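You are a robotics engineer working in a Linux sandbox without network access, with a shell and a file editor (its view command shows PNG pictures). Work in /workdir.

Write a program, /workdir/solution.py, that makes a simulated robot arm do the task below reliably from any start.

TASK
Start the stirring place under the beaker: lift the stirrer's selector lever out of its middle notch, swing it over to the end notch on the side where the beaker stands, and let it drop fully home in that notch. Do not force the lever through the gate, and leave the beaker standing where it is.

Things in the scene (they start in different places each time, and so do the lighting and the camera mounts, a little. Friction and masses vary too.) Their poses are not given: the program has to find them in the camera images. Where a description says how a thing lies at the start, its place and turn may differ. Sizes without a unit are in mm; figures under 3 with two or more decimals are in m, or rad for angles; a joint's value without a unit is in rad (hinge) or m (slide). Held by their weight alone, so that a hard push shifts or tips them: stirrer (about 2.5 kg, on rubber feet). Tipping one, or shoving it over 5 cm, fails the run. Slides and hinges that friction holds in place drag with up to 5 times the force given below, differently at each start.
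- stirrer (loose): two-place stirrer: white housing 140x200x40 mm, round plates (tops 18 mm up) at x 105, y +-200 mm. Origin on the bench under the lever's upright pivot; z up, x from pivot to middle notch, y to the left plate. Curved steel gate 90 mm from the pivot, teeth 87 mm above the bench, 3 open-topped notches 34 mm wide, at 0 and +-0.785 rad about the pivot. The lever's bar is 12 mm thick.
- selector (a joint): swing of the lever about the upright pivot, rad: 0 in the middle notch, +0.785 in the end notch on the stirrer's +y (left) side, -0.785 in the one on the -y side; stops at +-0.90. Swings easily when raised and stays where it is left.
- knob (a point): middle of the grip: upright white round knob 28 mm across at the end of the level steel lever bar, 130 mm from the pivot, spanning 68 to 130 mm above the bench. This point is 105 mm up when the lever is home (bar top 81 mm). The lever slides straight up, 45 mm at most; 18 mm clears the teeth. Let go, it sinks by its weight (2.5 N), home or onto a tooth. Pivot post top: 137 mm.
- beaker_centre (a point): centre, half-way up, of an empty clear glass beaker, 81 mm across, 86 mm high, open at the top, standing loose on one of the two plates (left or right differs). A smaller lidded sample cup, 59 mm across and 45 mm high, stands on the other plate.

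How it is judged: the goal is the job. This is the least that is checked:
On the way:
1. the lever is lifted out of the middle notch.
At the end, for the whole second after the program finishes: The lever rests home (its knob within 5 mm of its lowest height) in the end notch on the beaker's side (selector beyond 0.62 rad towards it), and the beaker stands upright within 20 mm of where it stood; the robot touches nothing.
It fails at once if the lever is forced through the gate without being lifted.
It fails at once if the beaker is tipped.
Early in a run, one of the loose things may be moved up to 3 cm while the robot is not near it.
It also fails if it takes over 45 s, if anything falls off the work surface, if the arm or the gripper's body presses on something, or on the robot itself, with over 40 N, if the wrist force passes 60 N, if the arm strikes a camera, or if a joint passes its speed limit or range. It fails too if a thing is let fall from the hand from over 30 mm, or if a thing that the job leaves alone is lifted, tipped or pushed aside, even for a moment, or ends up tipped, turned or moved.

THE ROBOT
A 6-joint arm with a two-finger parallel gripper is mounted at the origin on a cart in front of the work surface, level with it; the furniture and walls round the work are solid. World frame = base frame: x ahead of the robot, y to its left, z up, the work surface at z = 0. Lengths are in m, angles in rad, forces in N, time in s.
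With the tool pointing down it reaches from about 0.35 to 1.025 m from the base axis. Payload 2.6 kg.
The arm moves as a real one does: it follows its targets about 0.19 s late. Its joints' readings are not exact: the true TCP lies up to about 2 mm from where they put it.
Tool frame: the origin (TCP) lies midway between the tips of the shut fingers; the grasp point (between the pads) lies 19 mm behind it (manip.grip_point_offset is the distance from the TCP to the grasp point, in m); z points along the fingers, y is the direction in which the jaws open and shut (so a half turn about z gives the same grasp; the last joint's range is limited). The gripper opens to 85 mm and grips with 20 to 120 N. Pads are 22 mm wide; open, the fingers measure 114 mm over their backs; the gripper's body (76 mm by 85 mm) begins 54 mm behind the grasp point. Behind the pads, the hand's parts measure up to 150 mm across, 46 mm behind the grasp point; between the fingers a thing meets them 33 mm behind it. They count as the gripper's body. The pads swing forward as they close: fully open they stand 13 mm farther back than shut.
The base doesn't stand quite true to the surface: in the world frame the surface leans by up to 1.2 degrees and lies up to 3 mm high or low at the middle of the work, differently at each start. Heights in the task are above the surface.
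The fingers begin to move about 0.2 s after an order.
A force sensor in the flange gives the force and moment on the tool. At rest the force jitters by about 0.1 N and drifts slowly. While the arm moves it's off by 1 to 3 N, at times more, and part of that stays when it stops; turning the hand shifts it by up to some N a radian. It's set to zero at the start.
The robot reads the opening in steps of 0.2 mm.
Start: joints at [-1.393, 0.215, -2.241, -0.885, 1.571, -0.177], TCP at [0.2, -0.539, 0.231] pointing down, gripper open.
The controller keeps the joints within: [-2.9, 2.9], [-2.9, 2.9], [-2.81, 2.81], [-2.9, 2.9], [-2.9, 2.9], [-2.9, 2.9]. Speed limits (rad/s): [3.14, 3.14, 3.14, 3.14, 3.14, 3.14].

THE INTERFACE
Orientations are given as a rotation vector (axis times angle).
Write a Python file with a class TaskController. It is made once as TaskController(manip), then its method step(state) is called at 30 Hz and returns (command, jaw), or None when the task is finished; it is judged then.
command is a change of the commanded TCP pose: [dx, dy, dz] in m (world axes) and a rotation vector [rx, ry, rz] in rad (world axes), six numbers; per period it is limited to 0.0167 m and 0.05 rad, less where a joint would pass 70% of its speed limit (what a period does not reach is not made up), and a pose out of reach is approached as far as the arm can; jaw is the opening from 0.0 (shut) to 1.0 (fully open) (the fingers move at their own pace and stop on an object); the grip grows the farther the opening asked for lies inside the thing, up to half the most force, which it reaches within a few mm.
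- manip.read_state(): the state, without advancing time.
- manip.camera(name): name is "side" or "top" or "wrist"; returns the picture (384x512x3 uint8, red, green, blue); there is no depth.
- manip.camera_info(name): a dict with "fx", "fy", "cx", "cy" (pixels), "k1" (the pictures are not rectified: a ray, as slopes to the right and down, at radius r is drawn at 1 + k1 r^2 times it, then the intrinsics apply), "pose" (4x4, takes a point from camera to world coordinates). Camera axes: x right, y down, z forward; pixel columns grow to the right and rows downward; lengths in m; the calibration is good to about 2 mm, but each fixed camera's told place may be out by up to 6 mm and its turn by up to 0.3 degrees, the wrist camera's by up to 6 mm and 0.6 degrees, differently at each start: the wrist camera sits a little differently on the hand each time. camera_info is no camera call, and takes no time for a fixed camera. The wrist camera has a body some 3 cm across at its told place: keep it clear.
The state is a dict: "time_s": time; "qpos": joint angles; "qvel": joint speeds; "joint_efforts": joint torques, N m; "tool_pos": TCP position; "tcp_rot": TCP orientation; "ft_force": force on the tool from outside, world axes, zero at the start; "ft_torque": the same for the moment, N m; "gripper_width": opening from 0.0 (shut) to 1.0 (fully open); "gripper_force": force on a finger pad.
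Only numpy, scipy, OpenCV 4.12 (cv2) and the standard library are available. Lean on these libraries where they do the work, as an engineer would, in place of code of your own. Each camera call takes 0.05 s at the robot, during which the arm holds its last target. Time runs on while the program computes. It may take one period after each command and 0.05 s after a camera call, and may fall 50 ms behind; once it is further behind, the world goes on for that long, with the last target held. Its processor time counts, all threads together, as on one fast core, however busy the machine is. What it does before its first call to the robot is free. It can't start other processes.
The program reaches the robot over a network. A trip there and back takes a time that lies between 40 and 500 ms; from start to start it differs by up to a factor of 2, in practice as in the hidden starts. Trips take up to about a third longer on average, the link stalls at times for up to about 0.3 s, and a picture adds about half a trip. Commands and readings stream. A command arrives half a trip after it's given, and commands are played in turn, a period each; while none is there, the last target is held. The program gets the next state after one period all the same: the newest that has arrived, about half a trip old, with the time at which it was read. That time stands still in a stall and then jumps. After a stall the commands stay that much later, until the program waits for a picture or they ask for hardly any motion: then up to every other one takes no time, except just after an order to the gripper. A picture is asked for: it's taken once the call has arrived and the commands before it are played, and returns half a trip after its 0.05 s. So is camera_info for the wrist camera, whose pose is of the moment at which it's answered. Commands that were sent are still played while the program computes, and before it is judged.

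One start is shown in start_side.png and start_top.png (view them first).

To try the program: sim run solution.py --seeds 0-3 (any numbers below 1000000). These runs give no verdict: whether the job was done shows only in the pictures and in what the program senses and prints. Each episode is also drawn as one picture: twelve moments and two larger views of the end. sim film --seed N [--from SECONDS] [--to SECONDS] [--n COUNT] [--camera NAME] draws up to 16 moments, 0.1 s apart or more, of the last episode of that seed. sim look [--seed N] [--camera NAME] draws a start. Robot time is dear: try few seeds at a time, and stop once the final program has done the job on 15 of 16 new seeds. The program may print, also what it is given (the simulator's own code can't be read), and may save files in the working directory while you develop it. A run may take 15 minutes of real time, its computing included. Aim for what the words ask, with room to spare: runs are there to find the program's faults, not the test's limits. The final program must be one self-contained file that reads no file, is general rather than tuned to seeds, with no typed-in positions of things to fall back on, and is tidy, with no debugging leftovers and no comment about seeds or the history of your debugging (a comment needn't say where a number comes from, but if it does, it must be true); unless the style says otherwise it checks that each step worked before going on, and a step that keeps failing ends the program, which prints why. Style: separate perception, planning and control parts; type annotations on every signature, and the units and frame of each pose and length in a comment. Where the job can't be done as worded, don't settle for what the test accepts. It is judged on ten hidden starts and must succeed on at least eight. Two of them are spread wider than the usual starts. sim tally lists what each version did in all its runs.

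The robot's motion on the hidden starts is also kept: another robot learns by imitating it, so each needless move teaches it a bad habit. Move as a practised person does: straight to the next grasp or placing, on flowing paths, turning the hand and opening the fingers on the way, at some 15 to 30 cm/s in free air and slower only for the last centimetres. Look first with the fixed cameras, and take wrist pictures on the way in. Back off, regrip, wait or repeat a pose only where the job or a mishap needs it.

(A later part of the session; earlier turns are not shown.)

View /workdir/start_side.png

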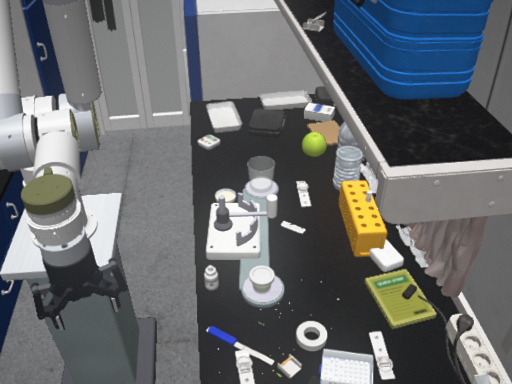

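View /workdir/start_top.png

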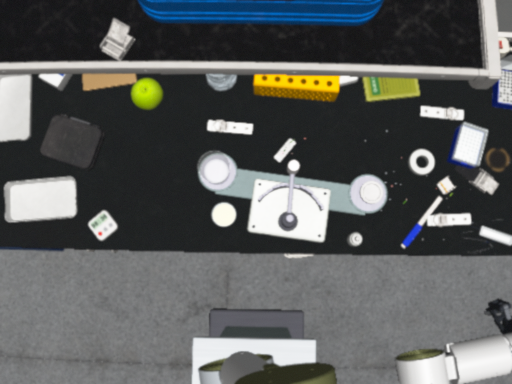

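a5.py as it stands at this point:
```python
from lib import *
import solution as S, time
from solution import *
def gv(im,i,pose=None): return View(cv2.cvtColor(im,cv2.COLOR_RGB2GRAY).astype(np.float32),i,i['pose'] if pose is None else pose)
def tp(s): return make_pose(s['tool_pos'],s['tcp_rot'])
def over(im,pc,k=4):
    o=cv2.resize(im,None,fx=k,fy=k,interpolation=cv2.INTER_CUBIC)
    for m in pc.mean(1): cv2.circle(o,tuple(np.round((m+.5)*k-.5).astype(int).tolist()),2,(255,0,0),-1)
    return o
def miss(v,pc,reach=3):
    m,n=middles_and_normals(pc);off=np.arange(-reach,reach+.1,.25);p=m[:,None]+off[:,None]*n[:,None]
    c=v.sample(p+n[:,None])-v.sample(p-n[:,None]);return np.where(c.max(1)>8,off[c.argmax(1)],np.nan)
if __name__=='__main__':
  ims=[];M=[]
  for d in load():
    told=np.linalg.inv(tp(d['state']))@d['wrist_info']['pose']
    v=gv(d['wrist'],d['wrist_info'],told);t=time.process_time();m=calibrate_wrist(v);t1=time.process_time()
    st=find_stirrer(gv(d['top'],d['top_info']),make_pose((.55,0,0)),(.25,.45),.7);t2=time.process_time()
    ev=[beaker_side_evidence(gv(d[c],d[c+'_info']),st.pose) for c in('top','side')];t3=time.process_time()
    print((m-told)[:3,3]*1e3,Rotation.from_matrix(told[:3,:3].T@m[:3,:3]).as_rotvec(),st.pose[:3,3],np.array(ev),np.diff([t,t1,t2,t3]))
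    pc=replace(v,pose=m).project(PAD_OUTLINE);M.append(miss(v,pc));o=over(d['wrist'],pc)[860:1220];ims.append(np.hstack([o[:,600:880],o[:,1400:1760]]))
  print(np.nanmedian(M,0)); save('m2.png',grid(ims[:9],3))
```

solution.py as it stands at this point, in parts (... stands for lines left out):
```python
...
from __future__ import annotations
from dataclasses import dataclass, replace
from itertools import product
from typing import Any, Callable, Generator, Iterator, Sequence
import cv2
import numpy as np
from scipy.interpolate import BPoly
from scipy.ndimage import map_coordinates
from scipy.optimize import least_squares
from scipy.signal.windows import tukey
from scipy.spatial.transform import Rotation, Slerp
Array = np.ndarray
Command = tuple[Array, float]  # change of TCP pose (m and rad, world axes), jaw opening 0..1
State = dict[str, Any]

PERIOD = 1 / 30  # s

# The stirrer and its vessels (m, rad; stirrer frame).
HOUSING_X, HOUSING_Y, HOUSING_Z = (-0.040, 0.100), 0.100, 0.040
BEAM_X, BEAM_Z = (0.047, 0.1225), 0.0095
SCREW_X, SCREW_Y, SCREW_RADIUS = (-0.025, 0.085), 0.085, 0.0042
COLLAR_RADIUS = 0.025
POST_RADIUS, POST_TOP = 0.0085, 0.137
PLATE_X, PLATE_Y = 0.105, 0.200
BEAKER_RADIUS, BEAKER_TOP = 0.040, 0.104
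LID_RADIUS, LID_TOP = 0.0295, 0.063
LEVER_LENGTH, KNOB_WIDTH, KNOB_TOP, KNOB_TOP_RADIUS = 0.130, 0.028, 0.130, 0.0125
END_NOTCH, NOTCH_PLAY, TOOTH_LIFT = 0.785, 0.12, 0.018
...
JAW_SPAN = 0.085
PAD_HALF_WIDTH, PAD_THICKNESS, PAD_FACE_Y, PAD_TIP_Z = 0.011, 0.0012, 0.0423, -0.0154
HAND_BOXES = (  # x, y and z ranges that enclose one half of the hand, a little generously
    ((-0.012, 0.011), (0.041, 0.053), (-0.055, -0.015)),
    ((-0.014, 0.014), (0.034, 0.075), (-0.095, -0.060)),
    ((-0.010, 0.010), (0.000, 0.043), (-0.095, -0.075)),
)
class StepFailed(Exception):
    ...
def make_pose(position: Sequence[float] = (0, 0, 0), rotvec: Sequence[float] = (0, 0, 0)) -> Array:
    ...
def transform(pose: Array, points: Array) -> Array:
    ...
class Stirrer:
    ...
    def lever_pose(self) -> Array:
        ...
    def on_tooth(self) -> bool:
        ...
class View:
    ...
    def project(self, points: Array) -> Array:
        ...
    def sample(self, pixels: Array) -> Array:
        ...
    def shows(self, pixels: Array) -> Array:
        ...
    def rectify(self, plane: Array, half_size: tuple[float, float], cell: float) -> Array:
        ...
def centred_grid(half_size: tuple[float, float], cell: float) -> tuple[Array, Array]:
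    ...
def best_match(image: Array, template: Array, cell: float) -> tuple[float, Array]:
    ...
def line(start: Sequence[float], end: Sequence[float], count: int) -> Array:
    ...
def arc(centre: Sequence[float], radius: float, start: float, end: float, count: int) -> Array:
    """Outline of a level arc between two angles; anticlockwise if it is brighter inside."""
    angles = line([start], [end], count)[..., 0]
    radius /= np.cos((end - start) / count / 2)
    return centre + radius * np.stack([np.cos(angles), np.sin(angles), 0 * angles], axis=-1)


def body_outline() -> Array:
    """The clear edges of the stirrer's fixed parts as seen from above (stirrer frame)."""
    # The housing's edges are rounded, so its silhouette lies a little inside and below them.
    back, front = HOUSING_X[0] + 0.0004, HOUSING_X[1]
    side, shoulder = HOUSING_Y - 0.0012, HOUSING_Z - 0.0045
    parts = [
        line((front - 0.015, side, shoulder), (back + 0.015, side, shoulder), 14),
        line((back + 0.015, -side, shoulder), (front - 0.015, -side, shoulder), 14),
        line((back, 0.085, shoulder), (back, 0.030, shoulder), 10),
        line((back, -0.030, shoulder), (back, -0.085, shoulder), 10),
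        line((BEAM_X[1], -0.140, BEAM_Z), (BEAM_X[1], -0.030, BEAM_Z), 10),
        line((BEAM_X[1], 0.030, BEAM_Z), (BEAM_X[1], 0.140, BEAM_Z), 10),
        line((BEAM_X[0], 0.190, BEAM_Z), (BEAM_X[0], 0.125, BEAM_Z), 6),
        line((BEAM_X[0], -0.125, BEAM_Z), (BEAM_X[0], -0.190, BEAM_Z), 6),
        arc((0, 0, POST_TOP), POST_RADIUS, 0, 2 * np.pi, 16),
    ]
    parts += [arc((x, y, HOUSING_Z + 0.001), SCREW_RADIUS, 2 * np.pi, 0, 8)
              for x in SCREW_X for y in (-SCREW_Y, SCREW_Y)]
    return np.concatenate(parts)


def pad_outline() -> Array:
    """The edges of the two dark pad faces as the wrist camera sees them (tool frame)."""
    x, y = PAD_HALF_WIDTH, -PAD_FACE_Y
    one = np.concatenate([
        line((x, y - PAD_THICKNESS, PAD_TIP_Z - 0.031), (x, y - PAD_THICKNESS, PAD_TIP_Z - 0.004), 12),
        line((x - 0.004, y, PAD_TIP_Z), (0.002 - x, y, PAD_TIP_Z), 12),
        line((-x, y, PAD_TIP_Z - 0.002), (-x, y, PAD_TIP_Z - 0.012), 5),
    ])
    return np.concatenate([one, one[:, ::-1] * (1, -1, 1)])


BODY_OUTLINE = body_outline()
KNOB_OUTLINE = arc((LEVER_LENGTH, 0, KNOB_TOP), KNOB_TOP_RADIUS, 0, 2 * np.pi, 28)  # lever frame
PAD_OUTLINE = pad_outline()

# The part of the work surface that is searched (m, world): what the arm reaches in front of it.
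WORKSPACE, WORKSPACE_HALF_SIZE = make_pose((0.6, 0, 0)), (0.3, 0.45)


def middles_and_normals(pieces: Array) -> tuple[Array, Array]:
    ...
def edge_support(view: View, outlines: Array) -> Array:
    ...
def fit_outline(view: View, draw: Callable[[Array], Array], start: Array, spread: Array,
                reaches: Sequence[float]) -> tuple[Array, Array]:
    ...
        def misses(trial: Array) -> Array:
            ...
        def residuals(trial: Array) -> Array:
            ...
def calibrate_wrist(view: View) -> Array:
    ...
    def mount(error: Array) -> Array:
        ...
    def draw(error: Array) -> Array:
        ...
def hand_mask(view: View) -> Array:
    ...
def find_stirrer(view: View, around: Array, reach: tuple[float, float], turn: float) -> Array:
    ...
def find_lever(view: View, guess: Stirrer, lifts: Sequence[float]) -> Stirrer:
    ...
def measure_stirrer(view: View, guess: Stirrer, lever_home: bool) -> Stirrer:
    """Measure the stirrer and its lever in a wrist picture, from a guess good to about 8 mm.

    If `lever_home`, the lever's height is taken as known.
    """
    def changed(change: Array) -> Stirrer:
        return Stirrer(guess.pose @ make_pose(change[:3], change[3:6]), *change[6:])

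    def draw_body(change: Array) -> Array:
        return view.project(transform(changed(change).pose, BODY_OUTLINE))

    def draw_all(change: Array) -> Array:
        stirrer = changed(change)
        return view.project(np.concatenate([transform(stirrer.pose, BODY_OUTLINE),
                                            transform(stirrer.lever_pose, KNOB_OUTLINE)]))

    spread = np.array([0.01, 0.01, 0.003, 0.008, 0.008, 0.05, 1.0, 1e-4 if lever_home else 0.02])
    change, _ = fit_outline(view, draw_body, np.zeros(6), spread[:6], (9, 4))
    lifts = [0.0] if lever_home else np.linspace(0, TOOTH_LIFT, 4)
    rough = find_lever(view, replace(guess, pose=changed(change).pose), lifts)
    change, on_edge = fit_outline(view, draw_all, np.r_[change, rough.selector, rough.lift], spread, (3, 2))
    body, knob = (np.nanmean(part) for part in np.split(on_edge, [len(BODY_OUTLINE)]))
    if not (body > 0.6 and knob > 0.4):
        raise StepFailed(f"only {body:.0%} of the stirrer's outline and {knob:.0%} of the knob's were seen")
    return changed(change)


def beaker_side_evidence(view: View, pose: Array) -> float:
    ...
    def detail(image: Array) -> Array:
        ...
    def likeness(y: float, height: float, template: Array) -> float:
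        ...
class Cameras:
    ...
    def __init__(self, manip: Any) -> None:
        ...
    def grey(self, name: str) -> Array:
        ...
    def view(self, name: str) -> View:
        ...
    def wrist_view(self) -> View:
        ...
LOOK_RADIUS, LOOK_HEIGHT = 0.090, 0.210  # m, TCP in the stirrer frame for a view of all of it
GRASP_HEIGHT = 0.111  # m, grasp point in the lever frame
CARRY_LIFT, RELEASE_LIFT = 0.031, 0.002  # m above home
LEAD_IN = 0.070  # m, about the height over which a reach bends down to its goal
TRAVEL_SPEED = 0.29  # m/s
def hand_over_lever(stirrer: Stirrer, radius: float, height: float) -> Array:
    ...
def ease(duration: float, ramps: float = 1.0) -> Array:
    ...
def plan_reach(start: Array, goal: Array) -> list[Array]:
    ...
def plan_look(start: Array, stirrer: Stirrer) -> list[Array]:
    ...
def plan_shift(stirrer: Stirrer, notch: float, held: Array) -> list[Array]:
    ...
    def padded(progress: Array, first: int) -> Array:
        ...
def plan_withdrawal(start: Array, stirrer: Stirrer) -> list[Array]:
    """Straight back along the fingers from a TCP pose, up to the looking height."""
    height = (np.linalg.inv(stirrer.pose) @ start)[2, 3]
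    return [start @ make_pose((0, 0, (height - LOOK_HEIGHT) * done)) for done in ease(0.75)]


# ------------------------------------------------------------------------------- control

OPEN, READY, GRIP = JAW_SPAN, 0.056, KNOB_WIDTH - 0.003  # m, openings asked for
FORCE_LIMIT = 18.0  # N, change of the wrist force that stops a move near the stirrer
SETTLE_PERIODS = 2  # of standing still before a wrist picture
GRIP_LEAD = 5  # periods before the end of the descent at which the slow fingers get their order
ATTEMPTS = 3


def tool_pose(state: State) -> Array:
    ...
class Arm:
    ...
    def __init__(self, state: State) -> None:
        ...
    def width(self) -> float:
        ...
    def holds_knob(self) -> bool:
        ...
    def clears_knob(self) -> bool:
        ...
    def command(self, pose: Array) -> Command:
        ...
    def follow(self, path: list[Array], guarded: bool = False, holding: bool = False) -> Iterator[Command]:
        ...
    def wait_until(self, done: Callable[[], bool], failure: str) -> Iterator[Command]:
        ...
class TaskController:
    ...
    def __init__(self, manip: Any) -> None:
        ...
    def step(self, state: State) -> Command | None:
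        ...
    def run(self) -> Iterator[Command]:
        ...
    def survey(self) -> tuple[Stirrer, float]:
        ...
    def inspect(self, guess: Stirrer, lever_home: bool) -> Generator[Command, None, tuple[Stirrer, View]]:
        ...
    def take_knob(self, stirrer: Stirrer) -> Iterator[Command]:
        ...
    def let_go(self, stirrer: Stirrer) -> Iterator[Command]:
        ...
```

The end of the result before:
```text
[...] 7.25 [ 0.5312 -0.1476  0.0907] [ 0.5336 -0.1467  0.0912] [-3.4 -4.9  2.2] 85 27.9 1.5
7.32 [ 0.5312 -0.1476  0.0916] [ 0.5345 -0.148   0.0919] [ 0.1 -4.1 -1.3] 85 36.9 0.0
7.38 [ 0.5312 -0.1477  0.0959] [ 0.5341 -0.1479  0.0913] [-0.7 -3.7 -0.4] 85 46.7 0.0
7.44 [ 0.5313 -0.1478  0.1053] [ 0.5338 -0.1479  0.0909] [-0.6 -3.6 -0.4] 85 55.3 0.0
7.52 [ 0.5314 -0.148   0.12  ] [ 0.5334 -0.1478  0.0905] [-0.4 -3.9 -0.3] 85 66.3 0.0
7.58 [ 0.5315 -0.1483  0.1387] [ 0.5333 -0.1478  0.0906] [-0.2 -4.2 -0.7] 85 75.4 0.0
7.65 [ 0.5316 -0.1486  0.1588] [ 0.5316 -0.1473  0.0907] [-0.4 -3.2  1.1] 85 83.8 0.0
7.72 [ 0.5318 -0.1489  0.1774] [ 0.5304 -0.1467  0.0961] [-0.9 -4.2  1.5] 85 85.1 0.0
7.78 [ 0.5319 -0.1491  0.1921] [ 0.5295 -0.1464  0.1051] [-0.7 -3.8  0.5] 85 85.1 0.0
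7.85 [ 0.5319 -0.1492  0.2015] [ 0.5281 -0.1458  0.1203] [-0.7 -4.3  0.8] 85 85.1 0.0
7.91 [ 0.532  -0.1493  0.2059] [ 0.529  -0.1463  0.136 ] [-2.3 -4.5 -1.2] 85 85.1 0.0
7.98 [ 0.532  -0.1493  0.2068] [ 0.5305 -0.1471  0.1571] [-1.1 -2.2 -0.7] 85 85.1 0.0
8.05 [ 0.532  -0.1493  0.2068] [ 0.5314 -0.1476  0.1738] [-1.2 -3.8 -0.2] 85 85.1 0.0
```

```bash
cd /workdir; sed -i 's/KNOB_WIDTH - 0.003  # m, openings asked for/KNOB_WIDTH - 0.0013  # m, openings asked for; GRIP gives about 27 N/; s/\[0.01, 0.01, 0.003, 0.008/[0.01, 0.01, 0.005, 0.008/; s/body > 0.6 and/body > 0.5 and/; s/ftol=1e-4/ftol=1e-3/' solution.py; cat solution.py logtail.py > dev.py; sim run dev.py --seeds 20-27 | grep -v drawn; python3 a11.py 8
cat > a12.py <<'E'
from a5 import *
import sys
ims=[]
for f in sorted(glob.glob('d3/*'))[-int(sys.argv[1]):]:
    log,pics,infos=pickle.load(open(f,'rb'))
    a,b=pics[2][1],pics[-2][1]
    P=find_stirrer(gv(pics[1][1],infos['top']),WORKSPACE,WORKSPACE_HALF_SIZE,.7)
    out=[]
    for cam,i0,i1,pts in(('side',a,b,[(.105,-.2,.04),(0,-.09,.03),(.105,.2,.04)]),):
      for p in pts:
        u,v=np.round(proj(infos[cam],transform(P,np.array(p)))).astype(int)
        g=lambda im:cv2.cvtColor(im[v-16:v+16,u-20:u+20],cv2.COLOR_RGB2GRAY).astype(np.float32)
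        try:
            cc,W=cv2.findTransformECC(g(i0),g(i1),np.eye(2,3,dtype=np.float32),cv2.MOTION_TRANSLATION);out.append(f'{W[0,2]*2.8:+.1f},{W[1,2]*3.5:+.1f}mm({cc:.2f})')
        except cv2.error: out.append('-')
    hold=[l for l in log if l[0]['gripper_force']>10];k0=[i for i,l in enumerate(log) if l[2]<.03][0]
    F=np.array([tp(l[0])[:3,:3].T@(l[0]['ft_force']-log[k0][0]['ft_force']) for l in hold]);z=np.array([l[0]['tool_pos'][2] for l in hold])
    print(out,'grip',round(hold[10][0]['gripper_force']),'F',F.min(0).round(0),F.max(0).round(0),'lift',((z.max()-z[0])*1e3).round(1),'rel',((z[-1]-z[0])*1e3).round(1),'T',round(log[-1][0]['time_s'],1))
    u,v=np.round(proj(infos['side'],transform(P,np.array([.07,0,.05])))).astype(int)
    ims.append(cv2.resize(b[v-65:v+65,u-55:u+55],None,fx=4,fy=4,interpolation=cv2.INTER_CUBIC))
save('m2.png',grid(ims,4))
E
python3 a12.py 8
```

View /workdir/m.png

View /workdir/m2.png

```text
seed 20: ran (10.57 s, 0.27 s of it while the program computed)
  peaks (forces smoothed over 0.04 s; joint_speed as a share of its limit): {'wrist_N': 12.67, 'joint_speed': 0.33}
  printed:
    The lever is at +0.78 rad (notch +0.79), 0 mm above home.
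seed 21: ran (10.4 s, 0.1 s of it while the program computed)
  peaks (forces smoothed over 0.04 s; joint_speed as a share of its limit): {'wrist_N': 10.61, 'joint_speed': 0.3}
  printed:
    The lever is at -0.73 rad (notch -0.79), 3 mm above home.
seed 22: ran (11.21 s, 0.05 s of it while the program computed)
  peaks (forces smoothed over 0.04 s; joint_speed as a share of its limit): {'wrist_N': 11.46, 'joint_speed': 0.33}
  printed:
    The lever is at +0.76 rad (notch +0.79), 3 mm above home.
seed 23: ran (10.54 s, 0.09 s of it while the program computed)
  peaks (forces smoothed over 0.04 s; joint_speed as a share of its limit): {'wrist_N': 8.58, 'joint_speed': 0.34}
  printed:
    The lever is at -0.74 rad (notch -0.79), 3 mm above home.
seed 24: ran (11.52 s, 0.18 s of it while the program computed)
  peaks (forces smoothed over 0.04 s; joint_speed as a share of its limit): {'wrist_N': 9.28, 'joint_speed': 0.33}
  printed:
    The lever is at +0.75 rad (notch +0.79), 3 mm above home.
seed 25: ran (10.95 s, 0.12 s of it while the program computed)
  peaks (forces smoothed over 0.04 s; joint_speed as a share of its limit): {'wrist_N': 10.7, 'joint_speed': 0.33}
  printed:
    The lever is at +0.76 rad (notch +0.79), 3 mm above home.
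seed 26: ran (10.93 s, 0.12 s of it while the program computed)
  peaks (forces smoothed over 0.04 s; joint_speed as a share of its limit): {'wrist_N': 10.23, 'joint_speed': 0.35}
  printed:
    The lever is at +0.76 rad (notch +0.79), 2 mm above home.
seed 27: ran (11.13 s, 0.12 s of it while the program computed)
  peaks (forces smoothed over 0.04 s; joint_speed as a share of its limit): {'wrist_N': 11.19, 'joint_speed': 0.29}
  printed:
    The lever is at -0.75 rad (notch -0.79), 3 mm above home.
8 run
top [0.4803 0.0325 0.    ] -0.15 pads 0.95 side ev -0.53
   [ 0.0042 -0.0013] [ 0.4801  0.0332 -0.0001] [-0.0088 -0.0004 -0.1546] [0.0354 0.    ] [ 0.95  0.86 -0.44  0.16]
   [-0.0008  0.0024] [0.4769 0.0314 0.0079] [-0.0137 -0.0014 -0.1549] [-0.7385  0.003 ] [0.69 1.   0.   0.13]
top [0.4641 0.021  0.    ] 0.1 pads 1.0 side ev 0.55
   [ 0.0055 -0.0017] [ 0.4662  0.0275 -0.0027] [-0.009   0.0001  0.0889] [-0.018  0.   ] [0.96 0.86 0.5  0.13]
   [-0.0012 -0.    ] [0.4637 0.0232 0.0048] [-0.0188  0.0099  0.0835] [ 0.7826 -0.0005] [0.88 1.   0.   0.17]
top [ 0.432  -0.0345  0.    ] -0.05 pads 1.0 side ev -0.45
   [ 0.0008 -0.0008] [ 0.4268 -0.0415  0.0002] [-0.0101  0.0202 -0.0396] [-0.0174  0.    ] [ 1.    1.   -0.44  0.13]
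   [-0.0013 -0.0027] [ 0.4239 -0.0427  0.0103] [-0.0113  0.0219 -0.0436] [-0.7277  0.0033] [0.74 1.   0.   0.11]
top [ 0.4483 -0.0195  0.    ] -0.15 pads 0.98 side ev 0.51
   [0.0041 0.0006] [ 0.4528 -0.0173 -0.0041] [-0.0063  0.0076 -0.1309] [-0.0289  0.    ] [1.   1.   0.52 0.14]
   [-0.0016  0.0007] [ 0.4504 -0.0175  0.0067] [-0.0151  0.0116 -0.1337] [0.7588 0.003 ] [0.87 1.   0.   0.1 ]
top [0.4403 0.0805 0.    ] -0.15 pads 1.0 side ev 0.5
   [ 0.006  -0.0014] [ 0.4468  0.0841 -0.0017] [-0.0052  0.0137 -0.1549] [-0.0384  0.    ] [1.   0.93 0.5  0.13]
   [ 0.0015 -0.0011] [0.4453 0.0852 0.0086] [-0.0117  0.0168 -0.16  ] [0.7619 0.0026] [0.73 1.   0.   0.14]
top [0.4401 0.109  0.    ] 0.1 pads 0.98 side ev 0.57
   [ 0.0013 -0.0026] [ 0.4476  0.1045 -0.0007] [ 0.0143 -0.0097  0.0977] [-0.0331  0.    ] [1.   0.93 0.44 0.21]
   [-0.0013  0.0009] [0.4449 0.1031 0.0074] [ 0.0062 -0.0062  0.096 ] [0.7462 0.0027] [0.91 1.   0.   0.21]
top [ 0.452  -0.0945  0.    ] -0.05 pads 1.0 side ev -0.51
   [ 0.0039 -0.0019] [ 0.4479 -0.0966 -0.003 ] [ 0.0072 -0.0084 -0.0619] [-0.0599  0.    ] [ 0.98  1.   -0.54  0.16]
   [-0.0001  0.0009] [ 0.444  -0.0973  0.0073] [ 0.0066 -0.006  -0.0664] [-0.755   0.0025] [0.75 0.96 0.   0.13]
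top [ 0.4441 -0.087   0.    ] 0.1 pads 0.98 side ev 0.72
   [0.0054 0.0004] [ 0.4511 -0.0902 -0.0052] [-0.0014  0.0103  0.0876] [-0.0289  0.    ] [1.   0.96 0.51 0.13]
   [-0.0006 -0.0034] [ 0.448  -0.0911  0.0062] [-0.0147  0.0134  0.0828] [0.7588 0.0021] [0.82 1.   0.   0.11]
['+0.0,+0.0mm(1.00)', '+0.0,-0.1mm(1.00)', '-0.8,+0.6mm(0.90)'] grip 26 F [-8.  0. -4.] [4. 5. 6.] lift 30.6 rel 5.1 T 8.5
['-0.1,+0.0mm(1.00)', '-0.0,-0.0mm(1.00)', '-0.2,-0.2mm(1.00)'] grip 26 F [-15.   0.  -5.] [-1.  3.  4.] lift 28.4 rel 2.7 T 8.6
['-0.1,-0.1mm(1.00)', '-0.0,+0.1mm(1.00)', '+3.4,+6.9mm(0.66)'] grip 26 F [-10.  -0.  -8.] [2. 5. 6.] lift 29.8 rel 4.6 T 8.3
['-0.0,-0.0mm(1.00)', '-0.0,-0.0mm(1.00)', '-0.1,-8.3mm(0.90)'] grip 26 F [-10.  -4.  -6.] [1. 3. 5.] lift 28.7 rel 3.1 T 9.0
['+0.5,-0.6mm(0.99)', '+0.3,-0.3mm(1.00)', '+1.0,-6.2mm(0.92)'] grip 26 F [-9. -2. -5.] [4. 3. 6.] lift 30.9 rel 4.2 T 8.8
['-0.0,-0.0mm(1.00)', '-0.0,+0.0mm(1.00)', '-0.0,-1.0mm(0.91)'] grip 26 F [-10.  -2.  -6.] [5. 3. 5.] lift 30.3 rel 5.5 T 9.2
['-0.0,-0.0mm(1.00)', '-0.0,+0.1mm(1.00)', '+2.0,+6.4mm(0.63)'] grip 26 F [-11.  -1. -10.] [8. 2. 2.] lift 28.5 rel 2.7 T 8.8
['-0.1,+0.0mm(1.00)', '+0.0,+0.0mm(1.00)', '+0.2,-2.5mm(0.98)'] grip 26 F [-10.  -4.  -6.] [5. 1. 4.] lift 29.7 rel 4.8 T 8.7
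```

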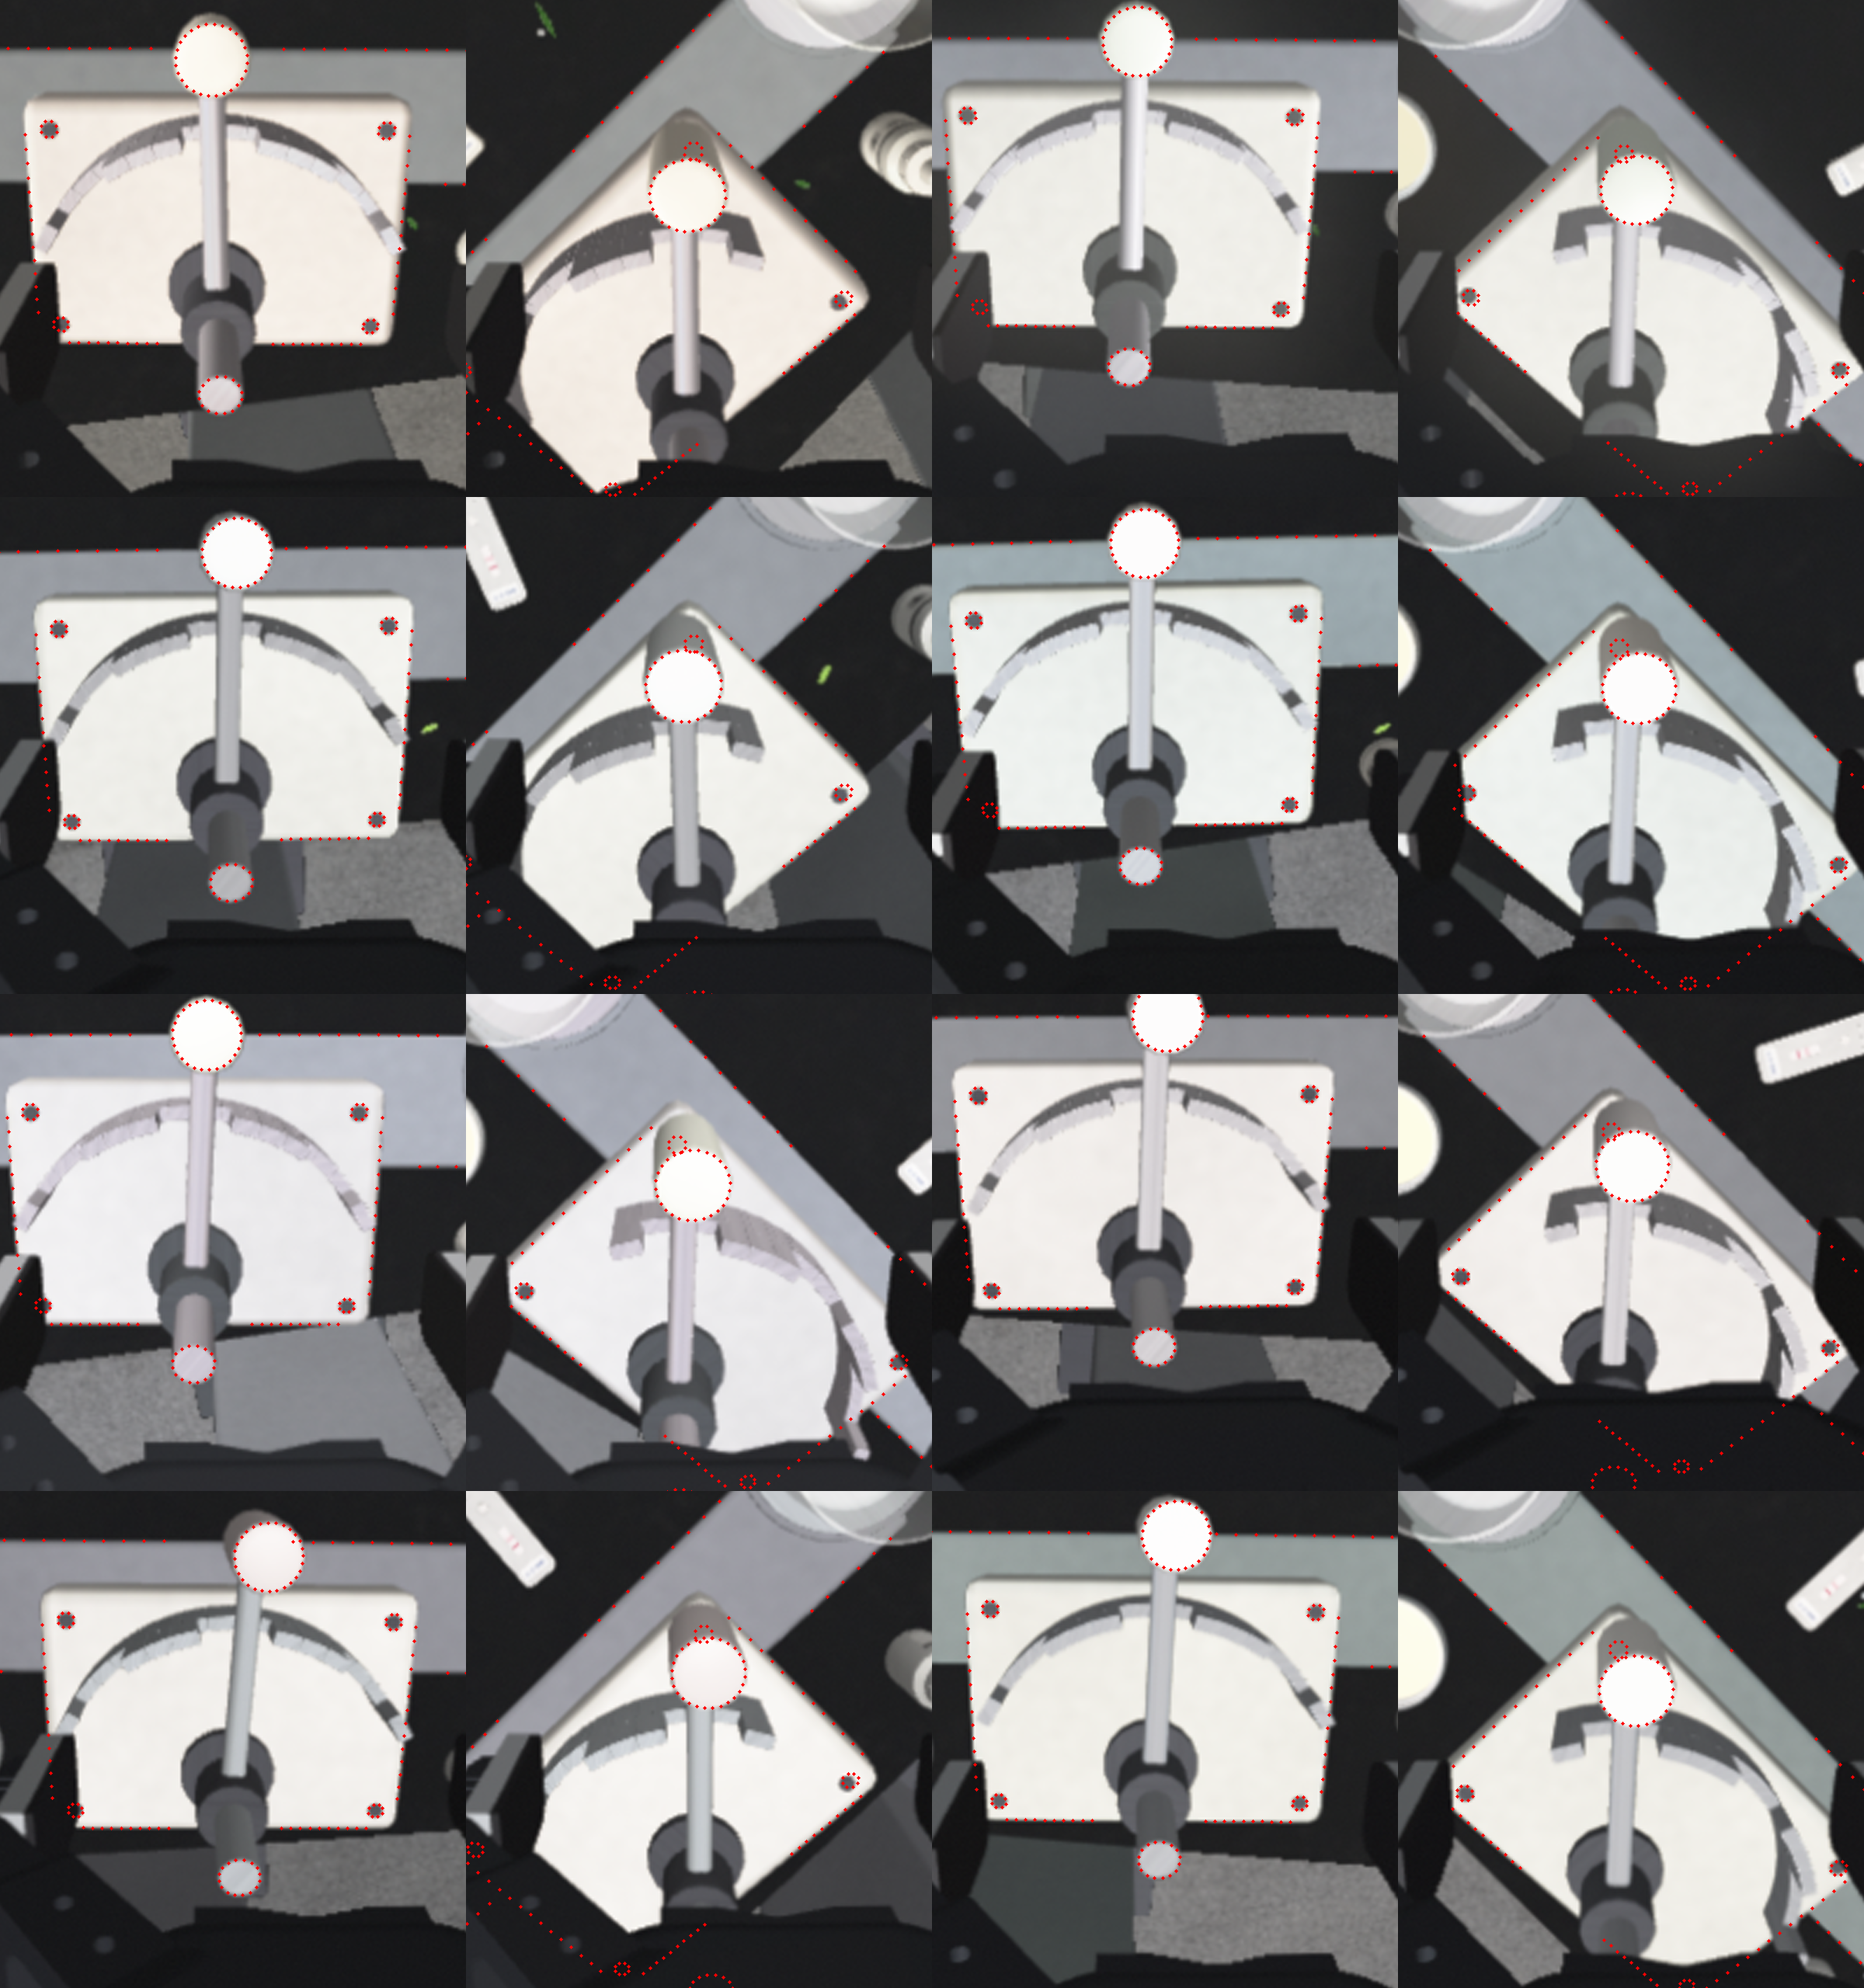

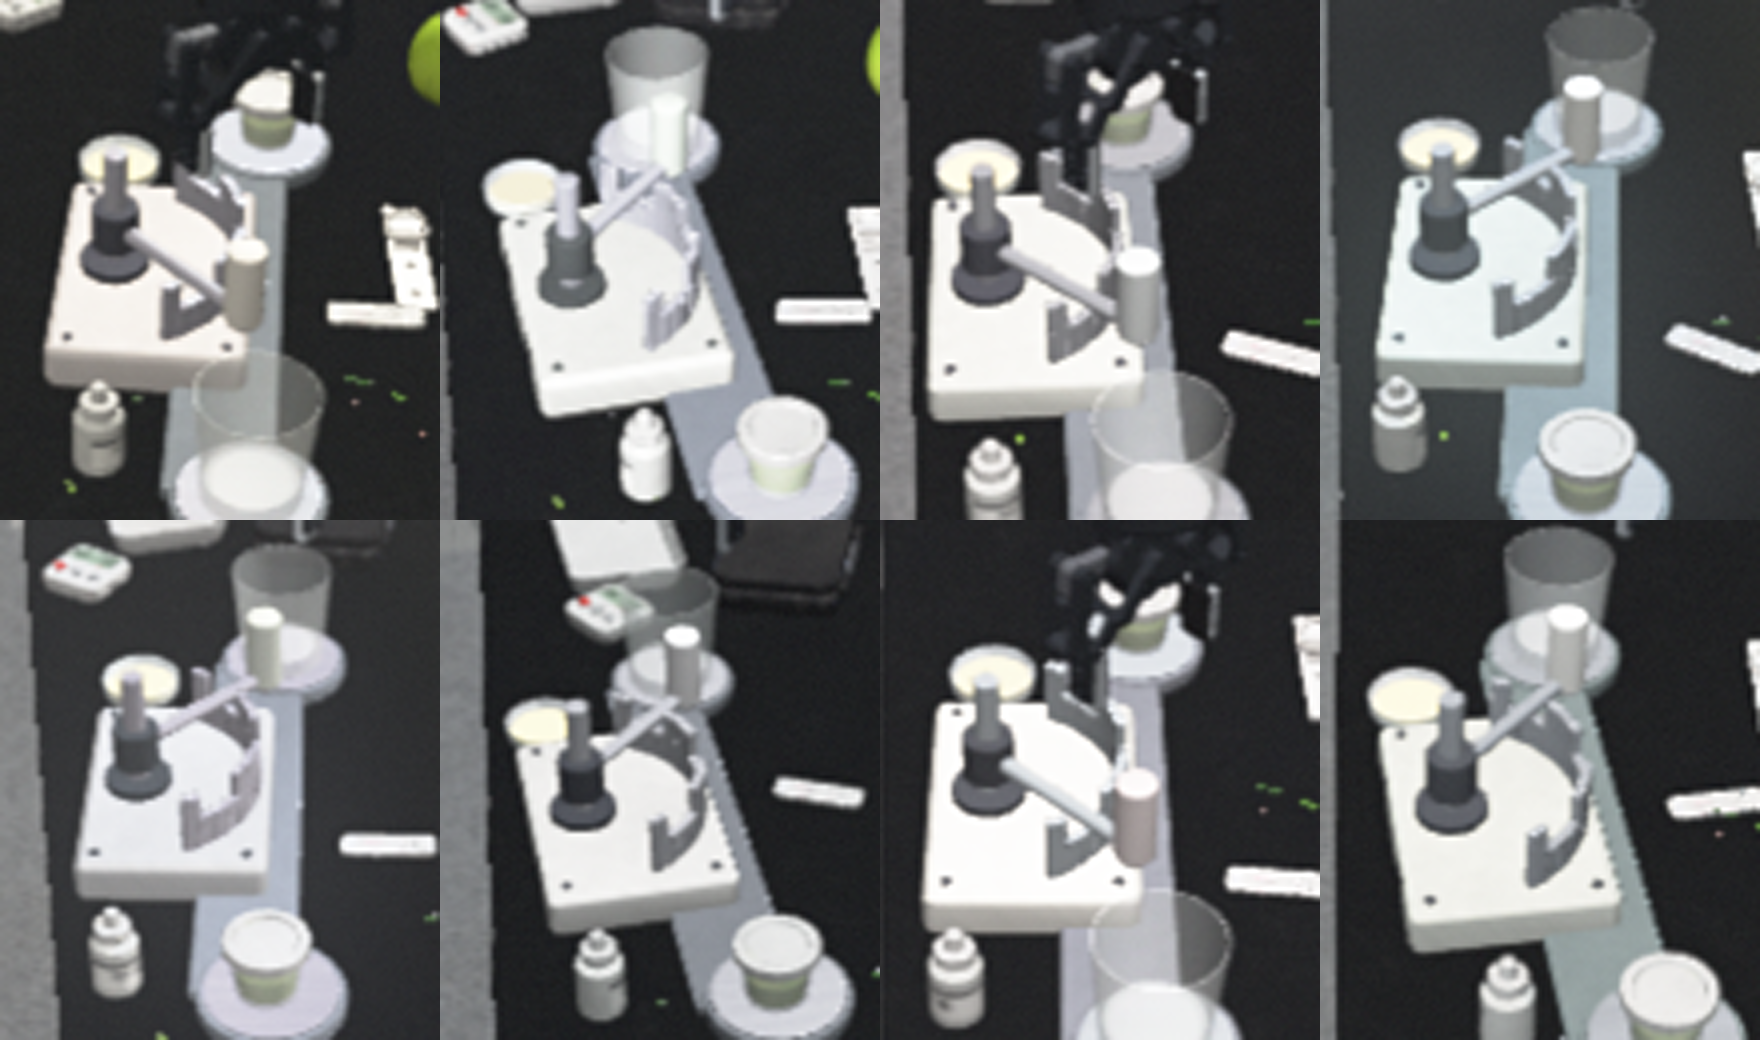

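```bash
cd /workdir; python3 - <<'E'
s=open('solution.py').read()
def rep(a,b):
    global s
    assert a in s,a
    s=s.replace(a,b)
rep('''def body_outline() -> Array:
    """The clear edges of the stirrer's fixed parts as seen from above (stirrer frame)."""''','''def body_outline(eye: Array) -> Array:
    """The clear edges of the stirrer's fixed parts, seen from the point `eye` above (stirrer frame)."""''')
rep('''        line((front - 0.015, side, shoulder), (back + 0.015, side, shoulder), 14),
        line((back + 0.015, -side, shoulder), (front - 0.015, -side, shoulder), 14),
''','')
rep('''        arc((0, 0, POST_TOP), POST_RADIUS, 0, 2 * np.pi, 16),
    ]
''','''        arc((0, 0, POST_TOP), POST_RADIUS, 0, 2 * np.pi, 16),
    ]
    # A side whose wall faces the eye has no clear edge.
    if eye[1] < HOUSING_Y:
        parts.append(line((front - 0.015, side, shoulder), (back + 0.015, side, shoulder), 14))
    if eye[1] > -HOUSING_Y:
        parts.append(line((back + 0.015, -side, shoulder), (front - 0.015, -side, shoulder), 14))
    facing = np.arctan2(eye[1], eye[0])
    parts += [arc((0, 0, HOUSING_Z), COLLAR_RADIUS, facing + first, facing + last, 6)
              for first, last in ((1.3, 0.5), (-0.5, -1.3))]
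''')
rep("BODY_OUTLINE = body_outline()\n","")
rep('''    def changed(change''','''    body = body_outline(transform(np.linalg.inv(guess.pose), view.pose[:3, 3]))

    def changed(change''')
rep('''    body, knob = (np.nanmean(part) for part in np.split(on_edge, [len(BODY_OUTLINE)]))
    if not (body > 0.5 and knob > 0.4):
        raise StepFailed(f"only {body:.0%} of the stirrer's outline and {knob:.0%} of the knob's were seen")''','''    body_seen, knob_seen = np.nanmean(on_edge[:len(body)]), np.nanmean(on_edge[len(body):])
    if not (body_seen > 0.5 and knob_seen > 0.4):
        raise StepFailed(f"only {body_seen:.0%} of the stirrer's and {knob_seen:.0%} of the knob's edges fit")''')
s=s.replace("BODY_OUTLINE","body")
rep("COLLAR_RADIUS = 0.025","COLLAR_RADIUS = 0.026")
open('solution.py','w').write(s)
s=open('a11.py').read()
s=s.replace("        o=over(","        BODY_OUTLINE=body_outline(transform(np.linalg.inv(g.pose),v.pose[:3,3]));print('      collar',np.nanmedian(miss(v,v.project(transform(g.pose,BODY_OUTLINE[-44:-32])))))\n        o=over(")
open('a11.py','w').write(s)
E
python3 a11.py 8 | grep -v ^top; cat > a13.py <<'E'
from a5 import *
import sys
for f in sorted(glob.glob('d3/*'))[-int(sys.argv[1]):]:
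    log,pics,infos=pickle.load(open(f,'rb'))
    k0=[i for i,l in enumerate(log) if l[0]['gripper_force']>5][0];k1=[i for i,l in enumerate(log) if l[0]['gripper_force']>5][-1]
    F=lambda i:tp(log[i][0])[:3,:3].T@log[i][0]['ft_force']
    f0,f1=F(k0-4),F(k1+5)
    print('rebase',(np.linalg.inv(log[k0-1][1])@log[k0][1])[:3,3].round(4)*1e3,'offs',(f1-f0).round(0),np.array([F(i)[0]-f0[0] for i in range(k0,k1,3)]).round(0).astype(int))
E
python3 a13.py 8
```

```text
   [ 0.0044 -0.0013] [ 0.4799  0.0332 -0.0001] [-0.0089  0.0004 -0.1543] [0.0349 0.    ] [ 0.95  0.86 -0.44  0.19]
      collar -0.5
   [-0.0016 -0.0013] [0.4776 0.0351 0.0092] [-0.0017  0.0022 -0.1555] [-0.7546  0.0004] [0.83 1.   0.   0.18]
      collar -0.5
   [ 0.0056 -0.0018] [ 0.4661  0.0276 -0.0027] [-0.0086  0.0001  0.0888] [-0.0181  0.    ] [0.96 0.86 0.5  0.19]
      collar -0.25
   [-0.0012 -0.0013] [0.4637 0.0245 0.0055] [-0.022   0.0038  0.0833] [0.7705 0.0009] [0.91 1.   0.   0.17]
      collar -0.375
   [ 0.0009 -0.0008] [ 0.4268 -0.0415  0.0002] [-0.01    0.0204 -0.0397] [-0.0176  0.    ] [ 1.    1.   -0.44  0.18]
      collar -0.5
   [-0.0017 -0.0057] [ 0.4243 -0.0397  0.0112] [-0.0021  0.0252 -0.0456] [-0.7396  0.0013] [0.88 1.   0.   0.12]
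      collar -0.375
   [0.0041 0.0006] [ 0.4527 -0.0173 -0.0041] [-0.0065  0.0076 -0.131 ] [-0.0288  0.    ] [1.   1.   0.52 0.18]
      collar -0.5
   [-0.0014  0.0013] [ 0.4502 -0.0181  0.0064] [-0.0133  0.0147 -0.1345] [0.7647 0.0023] [0.87 1.   0.   0.13]
      collar -0.25
   [ 0.0061 -0.0014] [ 0.4467  0.0841 -0.0018] [-0.005   0.0137 -0.155 ] [-0.0382  0.    ] [1.   0.89 0.5  0.13]
      collar -0.75
   [ 0.0016 -0.0002] [0.4451 0.0843 0.0083] [-0.0089  0.021  -0.1609] [0.7711 0.0016] [0.88 1.   0.   0.12]
      collar -0.625
   [ 0.0013 -0.0026] [ 0.4476  0.1045 -0.0007] [ 0.0142 -0.0096  0.0976] [-0.0329  0.    ] [1.   0.89 0.43 0.13]
      collar -0.5
   [-0.0012  0.0014] [0.4448 0.1027 0.0073] [ 0.0071 -0.0042  0.095 ] [0.7506 0.0019] [0.87 1.   0.   0.18]
      collar -0.375
   [ 0.004  -0.0019] [ 0.4478 -0.0966 -0.0031] [ 0.0067 -0.0078 -0.0612] [-0.0609  0.    ] [ 0.98  1.   -0.54  0.17]
      collar -0.5
   [-0.0004 -0.0019] [ 0.4442 -0.0945  0.008 ] [ 0.0131 -0.0054 -0.0671] [-0.7668 -0.0014] [0.89 0.96 0.   0.16]
      collar -0.5
   [0.0058 0.0005] [ 0.451  -0.0902 -0.0052] [-0.0014  0.0103  0.0877] [-0.029  0.   ] [1.   0.96 0.5  0.18]
      collar -0.5
   [-0.0005 -0.0029] [ 0.4479 -0.0917  0.0059] [-0.0128  0.0153  0.0819] [0.7635 0.0011] [0.84 1.   0.   0.17]
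      collar -0.25
rebase [1.3 0.  0. ] offs [3. 3. 0.] [ 0 -2 -2 -4  6  1 -2 -4 -4 -7 -6 -2 -3 -1 -1  1 -1 -2 -5 -4 -4 -2 -3 -3 -3]
rebase [2.4 0.  0.1] offs [-2. -1.  1.] [ -1  -2  -4  -8  -2  -4  -7  -7  -8  -8  -9  -9  -9  -9 -11 -11 -11 -12 -15 -14 -14 -14 -14]
rebase [ 2.2 -0.   1.1] offs [0. 0. 0.] [ -1  -2  -3  -7  -6   0  -5  -7  -7  -6  -8  -9  -7  -7  -4  -4  -5  -6 -10 -10  -9  -9  -8]
rebase [1.9 0.  0.4] offs [0. 1. 0.] [ -2  -3  -3  -4  -5  -5   1  -4  -7  -7  -7  -7  -6  -7  -6  -5  -6  -6  -7  -9 -11 -11 -10 -10 -11]
rebase [1.6 0.  0.3] offs [ 0.  0. -0.] [-1 -2 -3 -6 -2 -1 -5 -6 -6 -4 -5 -4 -3 -9 -9 -7 -7 -8 -8 -8 -6 -9 -7 -7 -8]
rebase [1.8 0.  0. ] offs [-0.  1.  1.] [-2 -3 -4 -5 -5  6  1 -4 -5 -5 -3 -2 -5 -5 -4 -4 -3 -3 -6 -8 -8 -7 -7]
rebase [ 1.7  0.  -0.1] offs [-0.  2. -1.] [ -2  -3  -4  -4  -4  -1   6   3  -1  -1  -1  -2  -6  -7  -4  -6  -6  -6  -8 -10 -12 -11 -10 -10 -10]
rebase [ 1.2 -0.   0.3] offs [ 1. -0.  1.] [ -2  -1  -2  -2  -5   4   0  -4  -5  -7  -8  -7  -7  -4  -5  -6  -5  -7  -9 -10  -9  -9  -8]
```

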